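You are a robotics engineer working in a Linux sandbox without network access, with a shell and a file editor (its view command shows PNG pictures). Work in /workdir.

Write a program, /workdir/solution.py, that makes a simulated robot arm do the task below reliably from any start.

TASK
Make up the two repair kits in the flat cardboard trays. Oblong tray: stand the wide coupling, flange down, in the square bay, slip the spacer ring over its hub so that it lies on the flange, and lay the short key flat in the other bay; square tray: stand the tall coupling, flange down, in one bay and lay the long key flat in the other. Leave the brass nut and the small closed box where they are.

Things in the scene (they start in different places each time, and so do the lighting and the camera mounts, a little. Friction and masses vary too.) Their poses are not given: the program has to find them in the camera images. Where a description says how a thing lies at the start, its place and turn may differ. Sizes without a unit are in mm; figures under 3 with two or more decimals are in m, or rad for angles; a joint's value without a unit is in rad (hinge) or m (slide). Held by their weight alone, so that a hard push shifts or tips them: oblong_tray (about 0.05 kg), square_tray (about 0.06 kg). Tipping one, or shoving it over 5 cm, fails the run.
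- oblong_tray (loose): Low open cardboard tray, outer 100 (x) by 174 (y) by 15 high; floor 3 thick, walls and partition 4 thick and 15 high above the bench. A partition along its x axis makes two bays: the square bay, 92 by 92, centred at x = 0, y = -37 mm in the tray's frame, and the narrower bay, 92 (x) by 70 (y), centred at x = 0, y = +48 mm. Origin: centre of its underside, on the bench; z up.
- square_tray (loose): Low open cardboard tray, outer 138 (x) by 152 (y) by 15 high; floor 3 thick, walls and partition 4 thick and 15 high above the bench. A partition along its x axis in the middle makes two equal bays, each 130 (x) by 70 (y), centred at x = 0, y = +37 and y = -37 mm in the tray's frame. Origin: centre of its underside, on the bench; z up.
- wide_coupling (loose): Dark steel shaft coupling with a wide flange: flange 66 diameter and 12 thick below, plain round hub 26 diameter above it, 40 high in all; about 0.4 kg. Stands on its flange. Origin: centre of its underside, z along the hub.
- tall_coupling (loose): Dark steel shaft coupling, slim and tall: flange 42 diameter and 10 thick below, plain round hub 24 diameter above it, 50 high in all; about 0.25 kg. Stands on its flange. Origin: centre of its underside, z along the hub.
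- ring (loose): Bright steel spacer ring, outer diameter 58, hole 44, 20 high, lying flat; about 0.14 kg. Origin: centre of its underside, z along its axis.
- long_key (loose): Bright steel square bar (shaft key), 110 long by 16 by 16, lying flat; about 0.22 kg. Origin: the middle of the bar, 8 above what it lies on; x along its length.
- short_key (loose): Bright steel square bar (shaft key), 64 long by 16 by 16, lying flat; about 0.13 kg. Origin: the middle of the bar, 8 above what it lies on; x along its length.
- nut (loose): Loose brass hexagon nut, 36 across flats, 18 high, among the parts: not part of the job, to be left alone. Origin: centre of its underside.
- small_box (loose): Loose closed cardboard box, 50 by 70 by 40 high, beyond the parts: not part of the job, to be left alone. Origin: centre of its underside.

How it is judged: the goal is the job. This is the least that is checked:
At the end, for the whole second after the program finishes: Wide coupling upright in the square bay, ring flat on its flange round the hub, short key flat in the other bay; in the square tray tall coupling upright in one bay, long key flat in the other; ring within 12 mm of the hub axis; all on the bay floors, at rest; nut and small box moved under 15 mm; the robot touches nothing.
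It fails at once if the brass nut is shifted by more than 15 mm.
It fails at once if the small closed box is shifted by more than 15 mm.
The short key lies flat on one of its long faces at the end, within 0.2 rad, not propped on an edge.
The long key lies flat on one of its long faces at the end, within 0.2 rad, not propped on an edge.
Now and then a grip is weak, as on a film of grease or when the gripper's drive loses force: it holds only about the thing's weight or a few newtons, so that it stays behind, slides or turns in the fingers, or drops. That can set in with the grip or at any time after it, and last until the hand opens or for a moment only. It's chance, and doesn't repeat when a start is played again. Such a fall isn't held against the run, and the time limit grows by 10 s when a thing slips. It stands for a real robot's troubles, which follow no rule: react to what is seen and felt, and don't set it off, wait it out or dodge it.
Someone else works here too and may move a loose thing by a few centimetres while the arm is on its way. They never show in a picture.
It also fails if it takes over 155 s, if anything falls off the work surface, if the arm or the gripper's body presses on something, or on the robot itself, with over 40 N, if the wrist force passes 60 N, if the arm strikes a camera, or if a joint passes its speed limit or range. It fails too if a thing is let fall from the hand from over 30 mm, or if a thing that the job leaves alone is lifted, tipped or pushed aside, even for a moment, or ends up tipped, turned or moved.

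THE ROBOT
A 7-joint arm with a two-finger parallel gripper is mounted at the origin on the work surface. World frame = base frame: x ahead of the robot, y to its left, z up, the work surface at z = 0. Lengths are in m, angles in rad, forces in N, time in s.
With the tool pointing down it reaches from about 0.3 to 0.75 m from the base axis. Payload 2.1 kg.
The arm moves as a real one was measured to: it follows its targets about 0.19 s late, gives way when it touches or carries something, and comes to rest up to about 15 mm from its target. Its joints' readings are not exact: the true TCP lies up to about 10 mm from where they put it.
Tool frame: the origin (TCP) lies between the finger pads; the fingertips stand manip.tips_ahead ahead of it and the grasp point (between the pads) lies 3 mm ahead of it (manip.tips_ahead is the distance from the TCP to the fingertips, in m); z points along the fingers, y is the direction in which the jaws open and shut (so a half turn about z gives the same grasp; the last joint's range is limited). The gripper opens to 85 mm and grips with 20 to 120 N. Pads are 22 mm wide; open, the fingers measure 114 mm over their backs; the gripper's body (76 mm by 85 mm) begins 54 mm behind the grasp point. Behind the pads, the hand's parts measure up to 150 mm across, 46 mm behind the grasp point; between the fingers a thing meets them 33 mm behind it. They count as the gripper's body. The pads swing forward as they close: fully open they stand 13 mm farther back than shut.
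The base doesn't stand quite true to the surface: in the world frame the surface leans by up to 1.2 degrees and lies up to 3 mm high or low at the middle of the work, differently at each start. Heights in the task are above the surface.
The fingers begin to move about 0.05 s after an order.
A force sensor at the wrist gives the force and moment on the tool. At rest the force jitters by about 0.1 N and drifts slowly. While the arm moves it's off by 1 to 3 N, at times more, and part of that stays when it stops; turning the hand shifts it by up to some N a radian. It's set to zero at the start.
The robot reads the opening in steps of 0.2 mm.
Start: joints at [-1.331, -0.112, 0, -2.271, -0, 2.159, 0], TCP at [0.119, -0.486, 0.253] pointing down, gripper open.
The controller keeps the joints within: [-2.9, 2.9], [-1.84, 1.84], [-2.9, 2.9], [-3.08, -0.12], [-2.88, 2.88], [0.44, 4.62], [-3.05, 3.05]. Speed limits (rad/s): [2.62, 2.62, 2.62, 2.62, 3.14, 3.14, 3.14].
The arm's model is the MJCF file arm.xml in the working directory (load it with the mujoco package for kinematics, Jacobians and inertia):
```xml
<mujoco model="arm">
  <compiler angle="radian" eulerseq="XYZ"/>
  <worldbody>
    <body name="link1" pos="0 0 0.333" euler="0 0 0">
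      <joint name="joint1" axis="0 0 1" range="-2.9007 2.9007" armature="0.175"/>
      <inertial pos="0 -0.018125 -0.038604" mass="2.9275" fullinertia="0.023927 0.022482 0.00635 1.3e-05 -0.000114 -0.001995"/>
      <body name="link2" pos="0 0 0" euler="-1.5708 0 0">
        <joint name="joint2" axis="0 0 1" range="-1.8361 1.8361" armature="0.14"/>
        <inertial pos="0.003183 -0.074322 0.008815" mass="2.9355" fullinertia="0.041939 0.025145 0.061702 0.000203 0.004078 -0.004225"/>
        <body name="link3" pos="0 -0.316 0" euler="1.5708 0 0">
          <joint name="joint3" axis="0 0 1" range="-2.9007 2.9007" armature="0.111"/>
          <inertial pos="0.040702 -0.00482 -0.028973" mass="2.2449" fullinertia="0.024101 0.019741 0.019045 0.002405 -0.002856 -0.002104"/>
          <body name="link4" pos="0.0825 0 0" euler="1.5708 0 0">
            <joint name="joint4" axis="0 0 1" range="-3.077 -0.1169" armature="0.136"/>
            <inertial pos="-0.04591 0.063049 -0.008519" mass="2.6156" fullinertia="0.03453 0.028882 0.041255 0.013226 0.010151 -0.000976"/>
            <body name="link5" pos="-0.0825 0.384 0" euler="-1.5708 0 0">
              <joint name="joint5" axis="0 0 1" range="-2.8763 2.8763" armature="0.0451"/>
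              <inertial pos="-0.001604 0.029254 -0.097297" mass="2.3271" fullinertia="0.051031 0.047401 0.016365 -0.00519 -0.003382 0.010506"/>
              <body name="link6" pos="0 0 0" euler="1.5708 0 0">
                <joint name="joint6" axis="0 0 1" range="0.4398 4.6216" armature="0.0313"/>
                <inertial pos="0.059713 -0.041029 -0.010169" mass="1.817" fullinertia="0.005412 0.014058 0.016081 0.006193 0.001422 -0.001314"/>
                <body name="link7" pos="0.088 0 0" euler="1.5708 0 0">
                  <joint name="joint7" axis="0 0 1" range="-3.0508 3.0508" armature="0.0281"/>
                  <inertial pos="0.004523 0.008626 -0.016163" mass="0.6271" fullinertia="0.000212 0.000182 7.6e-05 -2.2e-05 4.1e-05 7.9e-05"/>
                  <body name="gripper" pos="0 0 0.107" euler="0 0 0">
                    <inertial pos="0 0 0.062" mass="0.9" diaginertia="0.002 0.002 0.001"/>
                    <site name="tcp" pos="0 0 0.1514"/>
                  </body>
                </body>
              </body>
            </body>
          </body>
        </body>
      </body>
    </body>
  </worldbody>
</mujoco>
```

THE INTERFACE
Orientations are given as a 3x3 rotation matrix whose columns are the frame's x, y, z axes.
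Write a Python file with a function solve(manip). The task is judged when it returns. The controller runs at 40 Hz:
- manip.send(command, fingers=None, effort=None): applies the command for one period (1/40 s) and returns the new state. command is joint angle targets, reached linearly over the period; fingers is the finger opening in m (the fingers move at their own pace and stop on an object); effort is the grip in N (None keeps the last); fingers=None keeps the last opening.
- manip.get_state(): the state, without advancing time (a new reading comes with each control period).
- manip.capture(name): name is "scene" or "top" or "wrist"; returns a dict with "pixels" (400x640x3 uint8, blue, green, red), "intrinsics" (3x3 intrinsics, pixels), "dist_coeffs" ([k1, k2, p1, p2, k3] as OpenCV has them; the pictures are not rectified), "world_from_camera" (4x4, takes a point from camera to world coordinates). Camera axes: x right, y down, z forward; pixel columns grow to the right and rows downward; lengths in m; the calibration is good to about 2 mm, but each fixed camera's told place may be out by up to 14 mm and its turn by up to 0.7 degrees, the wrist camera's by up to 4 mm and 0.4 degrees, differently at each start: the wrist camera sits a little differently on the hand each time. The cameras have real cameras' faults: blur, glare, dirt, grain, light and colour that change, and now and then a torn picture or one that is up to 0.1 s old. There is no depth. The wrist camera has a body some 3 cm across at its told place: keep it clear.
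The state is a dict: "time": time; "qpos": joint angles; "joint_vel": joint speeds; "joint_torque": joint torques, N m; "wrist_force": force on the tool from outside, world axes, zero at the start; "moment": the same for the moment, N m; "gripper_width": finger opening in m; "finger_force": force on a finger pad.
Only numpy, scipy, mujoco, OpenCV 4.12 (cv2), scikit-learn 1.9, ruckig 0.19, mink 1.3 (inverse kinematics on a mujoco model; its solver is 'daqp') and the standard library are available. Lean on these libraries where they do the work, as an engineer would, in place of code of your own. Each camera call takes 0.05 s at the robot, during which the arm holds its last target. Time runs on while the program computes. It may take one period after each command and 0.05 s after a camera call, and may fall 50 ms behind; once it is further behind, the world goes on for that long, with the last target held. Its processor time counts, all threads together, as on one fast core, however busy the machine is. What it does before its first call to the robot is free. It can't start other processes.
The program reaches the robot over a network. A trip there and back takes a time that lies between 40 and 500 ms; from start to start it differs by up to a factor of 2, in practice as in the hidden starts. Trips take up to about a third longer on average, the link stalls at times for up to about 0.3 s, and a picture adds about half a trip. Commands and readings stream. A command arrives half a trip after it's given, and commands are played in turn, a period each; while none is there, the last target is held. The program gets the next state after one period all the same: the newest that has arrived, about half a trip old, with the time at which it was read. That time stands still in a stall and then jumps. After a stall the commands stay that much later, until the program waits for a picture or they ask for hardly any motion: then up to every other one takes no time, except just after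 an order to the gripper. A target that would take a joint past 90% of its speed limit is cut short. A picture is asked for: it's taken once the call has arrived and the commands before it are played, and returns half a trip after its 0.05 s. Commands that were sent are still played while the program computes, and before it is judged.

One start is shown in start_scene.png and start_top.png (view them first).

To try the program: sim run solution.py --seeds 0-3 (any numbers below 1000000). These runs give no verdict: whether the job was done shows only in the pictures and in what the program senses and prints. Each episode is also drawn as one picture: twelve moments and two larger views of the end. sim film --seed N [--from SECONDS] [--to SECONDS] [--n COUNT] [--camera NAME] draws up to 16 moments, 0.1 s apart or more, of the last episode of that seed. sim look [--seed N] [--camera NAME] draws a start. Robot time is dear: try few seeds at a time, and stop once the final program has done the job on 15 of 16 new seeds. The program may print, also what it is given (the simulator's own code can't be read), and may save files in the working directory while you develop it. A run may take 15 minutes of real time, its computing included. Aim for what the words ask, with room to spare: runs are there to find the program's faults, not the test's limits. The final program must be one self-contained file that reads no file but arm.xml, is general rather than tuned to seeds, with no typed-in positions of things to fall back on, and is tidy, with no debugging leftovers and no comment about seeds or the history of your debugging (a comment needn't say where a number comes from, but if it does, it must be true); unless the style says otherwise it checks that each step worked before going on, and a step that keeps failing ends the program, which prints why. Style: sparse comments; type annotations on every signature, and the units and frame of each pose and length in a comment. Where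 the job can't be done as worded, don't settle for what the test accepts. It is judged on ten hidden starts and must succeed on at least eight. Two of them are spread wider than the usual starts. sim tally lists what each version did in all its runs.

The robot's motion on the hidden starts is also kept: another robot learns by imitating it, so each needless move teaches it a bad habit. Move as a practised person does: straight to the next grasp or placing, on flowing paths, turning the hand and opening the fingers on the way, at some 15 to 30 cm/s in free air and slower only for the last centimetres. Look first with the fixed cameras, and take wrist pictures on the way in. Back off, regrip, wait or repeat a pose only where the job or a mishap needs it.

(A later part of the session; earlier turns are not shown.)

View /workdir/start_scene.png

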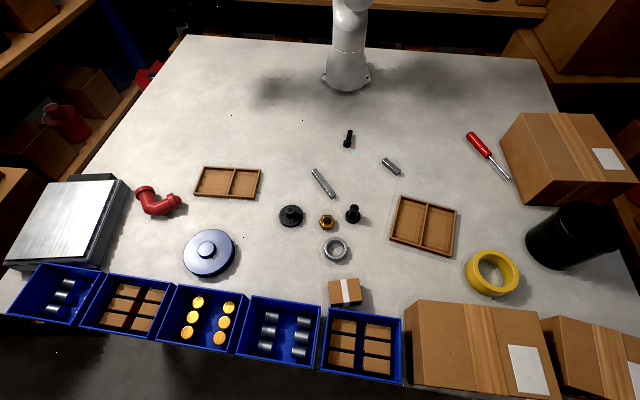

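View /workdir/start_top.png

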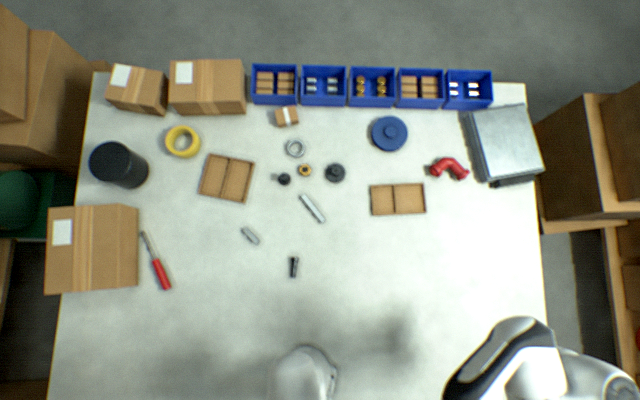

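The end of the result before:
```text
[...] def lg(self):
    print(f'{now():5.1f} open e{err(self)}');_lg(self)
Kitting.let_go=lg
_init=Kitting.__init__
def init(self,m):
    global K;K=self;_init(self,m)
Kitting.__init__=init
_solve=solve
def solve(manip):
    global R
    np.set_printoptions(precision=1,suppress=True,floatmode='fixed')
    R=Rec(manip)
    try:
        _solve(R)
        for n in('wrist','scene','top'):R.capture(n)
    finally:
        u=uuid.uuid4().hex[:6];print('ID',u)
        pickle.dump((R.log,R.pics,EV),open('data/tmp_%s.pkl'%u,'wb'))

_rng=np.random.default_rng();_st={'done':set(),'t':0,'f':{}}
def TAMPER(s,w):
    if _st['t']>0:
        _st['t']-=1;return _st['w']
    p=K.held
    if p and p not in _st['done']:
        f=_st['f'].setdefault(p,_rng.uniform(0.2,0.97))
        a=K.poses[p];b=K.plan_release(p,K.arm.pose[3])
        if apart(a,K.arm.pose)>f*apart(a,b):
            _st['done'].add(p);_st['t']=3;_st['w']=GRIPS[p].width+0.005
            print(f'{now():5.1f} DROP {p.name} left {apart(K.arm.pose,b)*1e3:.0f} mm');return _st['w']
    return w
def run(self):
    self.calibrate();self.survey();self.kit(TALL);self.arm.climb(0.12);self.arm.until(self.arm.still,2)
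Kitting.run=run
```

```bash
cd /workdir && sed -n 310,336p solution.py; cat dev/rp.py; ls data data/e
```

```text
            seen = clear[:, reach - 1]
            peaks = middle * ((middle > left) & (middle >= right) & clear & seen[:, None])
            offsets = across[1:-1] + 0.5 * (right - left) * (peaks > 0) / np.maximum(2 * middle - left - right, 1e-9)
            pick = np.arange(len(points)), (peaks * np.exp(-0.5 * (offsets / width) ** 2)).argmax(axis=1)
            weights = peaks[pick] / (peaks[pick] + 0.012) / (1 + (offsets[pick] / width) ** 2) ** 2
            jacobian = np.array([((self.project(apply(place(values + d), points)) - pixels) * normals).sum(axis=1)
                                 for d in 1e-5 * np.eye(len(values))]).T / 1e-5
            weighted = jacobian.T * weights * (20 / len(points))
            covariance = np.linalg.inv(weighted @ jacobian + np.diag(spread ** -2.0))
            values = values + covariance @ (weighted @ offsets[pick] + (start - values) / spread ** 2)
        return values, np.sqrt(np.diag(covariance)), float(weights.sum() / max(seen.sum(), 0.2 * len(seen)))

    def settle(self, shape: Shape, pose: Array, level: bool) -> tuple[Array, float] | None:
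        """Refines a rough pose; gives it with its height's standard error (m), or None if it fits badly.

        level says that the thing is known to lie flat at about the given height.
        """
        eye = apply(np.linalg.inv(frame(pose)), self.eye)
        spread = np.array([0.01, 0.01, 0.008, 0.1 if shape.period else 1e-4])
        if shape in TRAYS:
            pose, errors, found = self.fit(shape.silhouette(eye), frame, pose, spread, (10, 8, 5, 3, 2), warm=True)
            return (pose, errors[2]) if found > 0.35 else None
        if shape in KEYS:
            pose, distinct = self.top_face(shape, pose, 2 if level else 5)
            return (pose, np.inf) if distinct > 0.58 else None
        edges, shifts = shape.edges(eye, 50), disc(0.010, 0.005)
        starts = pose + np.c_[shifts, np.zeros((len(shifts), 2))]
import sys,pickle,time,types;sys.path.insert(0,'.')
import solution as S;from solution import *
np.set_printoptions(precision=1,suppress=True,floatmode='fixed',linewidth=200)
NAMES={s.name:s for s in (*TRAYS,*SMALL)}
FIT=[];_fit=View.fit
def fit(self,edges,place,*a,**k):
    r=_fit(self,edges,place,*a,**k);FIT.append(((r[0].copy(),r[1],r[2]),edges,place(r[0])));return r
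View.fit=fit
_tf=View.top_face
def tf(self,key,pose,*a):
    r=_tf(self,key,pose,*a);FIT.append(((r[0].copy(),np.zeros(4),r[1]),key.edges(apply(np.linalg.inv(frame(r[0])),self.eye),50),frame(r[0])));return r
View.top_face=tf
SR=[];ASTRAY='/d' in sys.argv[-1];_s=S.search
def se(*a,**k):r=_s(*a,**k);SR.append(r);return r
S.search=se
class M:
    tips_ahead=0.022
    def get_state(s):return s.c['state']
    def capture(s,n):return s.c
def replay(f,rows=None,key=''):
    log,pics,EV=pickle.load(open(f,'rb'));m=M();m.c=pics[0];K=Kitting(m);K.arm.tick=lambda:None;K.clutter=np.array([[0,0,0.]]);K.calibrate();out=[]
    cal=(np.linalg.inv(K.camera_from_tool)[:3,3]-[-0.0792,0.0112,-0.1198])*1e3;calf=FIT[-1][0][2]
    for k,c in enumerate(pics):
        ev=[e for e in EV if e['pic']==k and e['kind']=='loc' and any(x in e['shape'] for x in key.split(','))]
        if not ev:continue
        p=ev[0]['pre'];m.c=c;K.arm.state=c['state']
        K.poses={NAMES[n]:v.copy() for n,v in p['poses'].items()};K.held=NAMES.get(p['held']);K.in_hand=p['in_hand'][[0,2,1]] if p['in_hand'][1] else p['in_hand'].copy();K.bench.samples=p['bench']
        FIT.clear();t=time.process_time();view,plan=K.look();draw=[(FIT[-1],(0,255,255))] if FIT else [];txt=[]
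        ld=(FIT[-1][0][0]-p['in_hand'])*1e3 if FIT else None
        for e in ev:
            FIT.clear();SR.clear();K.astray={NAMES[e['shape']]} if ASTRAY else set();ok=K.locate(view,plan,NAMES[e['shape']],e['pre']['radius'])
            if not FIT:continue
            draw.append((FIT[-1],(0,255,0)))
            if key and rows is not None:
                H=190 if 'key' in key else 120;uv=view.project(apply(FIT[-1][2],FIT[-1][1][0]))
                im=cv2.undistort(c['pixels'],c['intrinsics'],c['dist_coeffs']);im=np.clip(im*(140/np.median(im)),0,255).astype(np.uint8);im=cv2.resize(im,None,fx=1.6,fy=1.6)
                for a in uv*1.6:cv2.circle(im,tuple(np.round(a).astype(int)),1,(0,255,0),-1)
                mm=np.clip(uv.mean(0)*1.6,[120,H],[900,640-H]).astype(int);im=im[mm[1]-H:mm[1]+H,mm[0]-120:mm[0]+120].copy()
                x=''
                if 0:
                    me,b=view.dbg;m2=me.copy();m2[max(b[0]-8,0):b[0]+9,max(b[1]-8,0):b[1]+9]=0;x=f'{me[b]:.2f}/{m2.max():.2f}'
                cv2.putText(im,f"{f[-7:-4]} {int(ok)} f{FIT[-1][0][2]:.2f} {[round(a[0],2) for a in SR[1::2]]}",(3,15),0,0.45,(0,0,255));rows.append(im)
            out.append(dict(shape=e['shape'],z=(FIT[-1][0][0][2]-p['poses'][e['shape']][2])*1e3,pose=FIT[-1][0][0],found=FIT[-1][0][2],score=SR[-1][0],load=ld,ms=(time.process_time()-t)*1e3,ok=ok))
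            txt.append(f"{f[-7:-4]} {e['shape']} {SR[-1][0]:.2f} {FIT[-1][0][2]:.2f} z{out[-1]['z']:.1f}")
        if rows is not None and not key:
            im=cv2.undistort(c['pixels'],c['intrinsics'],c['dist_coeffs']);im=np.clip(im*(140/np.median(im)),0,255).astype(np.uint8)
            for (r,edges,body),col in draw:
                for a in view.project(apply(body,edges[0])):cv2.circle(im,tuple(np.round(a).astype(int)),1,col,-1)
            for n,x in enumerate(txt):cv2.putText(im,x,(120,50+16*n),0,0.5,(0,0,255))
            rows.append(im[30:380,110:590])
    return cal,calf,out
def save(rows,n=4):
    while len(rows)%n:rows.append(rows[0]*0)
    cv2.imwrite('pics/a.png',np.vstack([np.hstack(rows[i:i+n]) for i in range(0,len(rows),n)]))
if __name__=='__main__':
    rows=[];key=sys.argv[1].strip('-')
    for f in sys.argv[2:]:
        cal,cf,out=replay(f,rows,key);print(f,cal,round(cf,2),*[f"| {o['shape'][:4]} {int(o['ok'])} s{o['score']:.2f} f{o['found']:.2f} z{o['z']:.1f} {o['ms']:.0f}ms" for o in out])
    save(rows,9 if key else 4)
data:
d
d2
e
f_000.pkl
f_001.pkl
f_002.pkl
f_003.pkl
f_004.pkl
f_005.pkl
f_006.pkl
f_007.pkl
f_008.pkl
f_009.pkl
f_010.pkl
f_011.pkl
f_012.pkl
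f_013.pkl
f_014.pkl
f_015.pkl
f_016.pkl
f_017.pkl
f_018.pkl
f_019.pkl
f_020.pkl
f_021.pkl
f_022.pkl
f_023.pkl
l
old
p0_17992139472.pkl
p0_17992139480.pkl
p1_17992140503.pkl
p1_17992140504.pkl
p1_17992140513.pkl
r_000.pkl
r_001.pkl
r_002.pkl
r_003.pkl
r_004.pkl
r_005.pkl
r_006.pkl
r_007.pkl
r_008.pkl
r_009.pkl
r_010.pkl
r_011.pkl
r_012.pkl
r_013.pkl
r_014.pkl
r_015.pkl
r_016.pkl
r_017.pkl
r_018.pkl
r_019.pkl
r_020.pkl
r_021.pkl
r_022.pkl
r_023.pkl

data/e:
r_001.pkl
r_002.pkl
r_003.pkl
```

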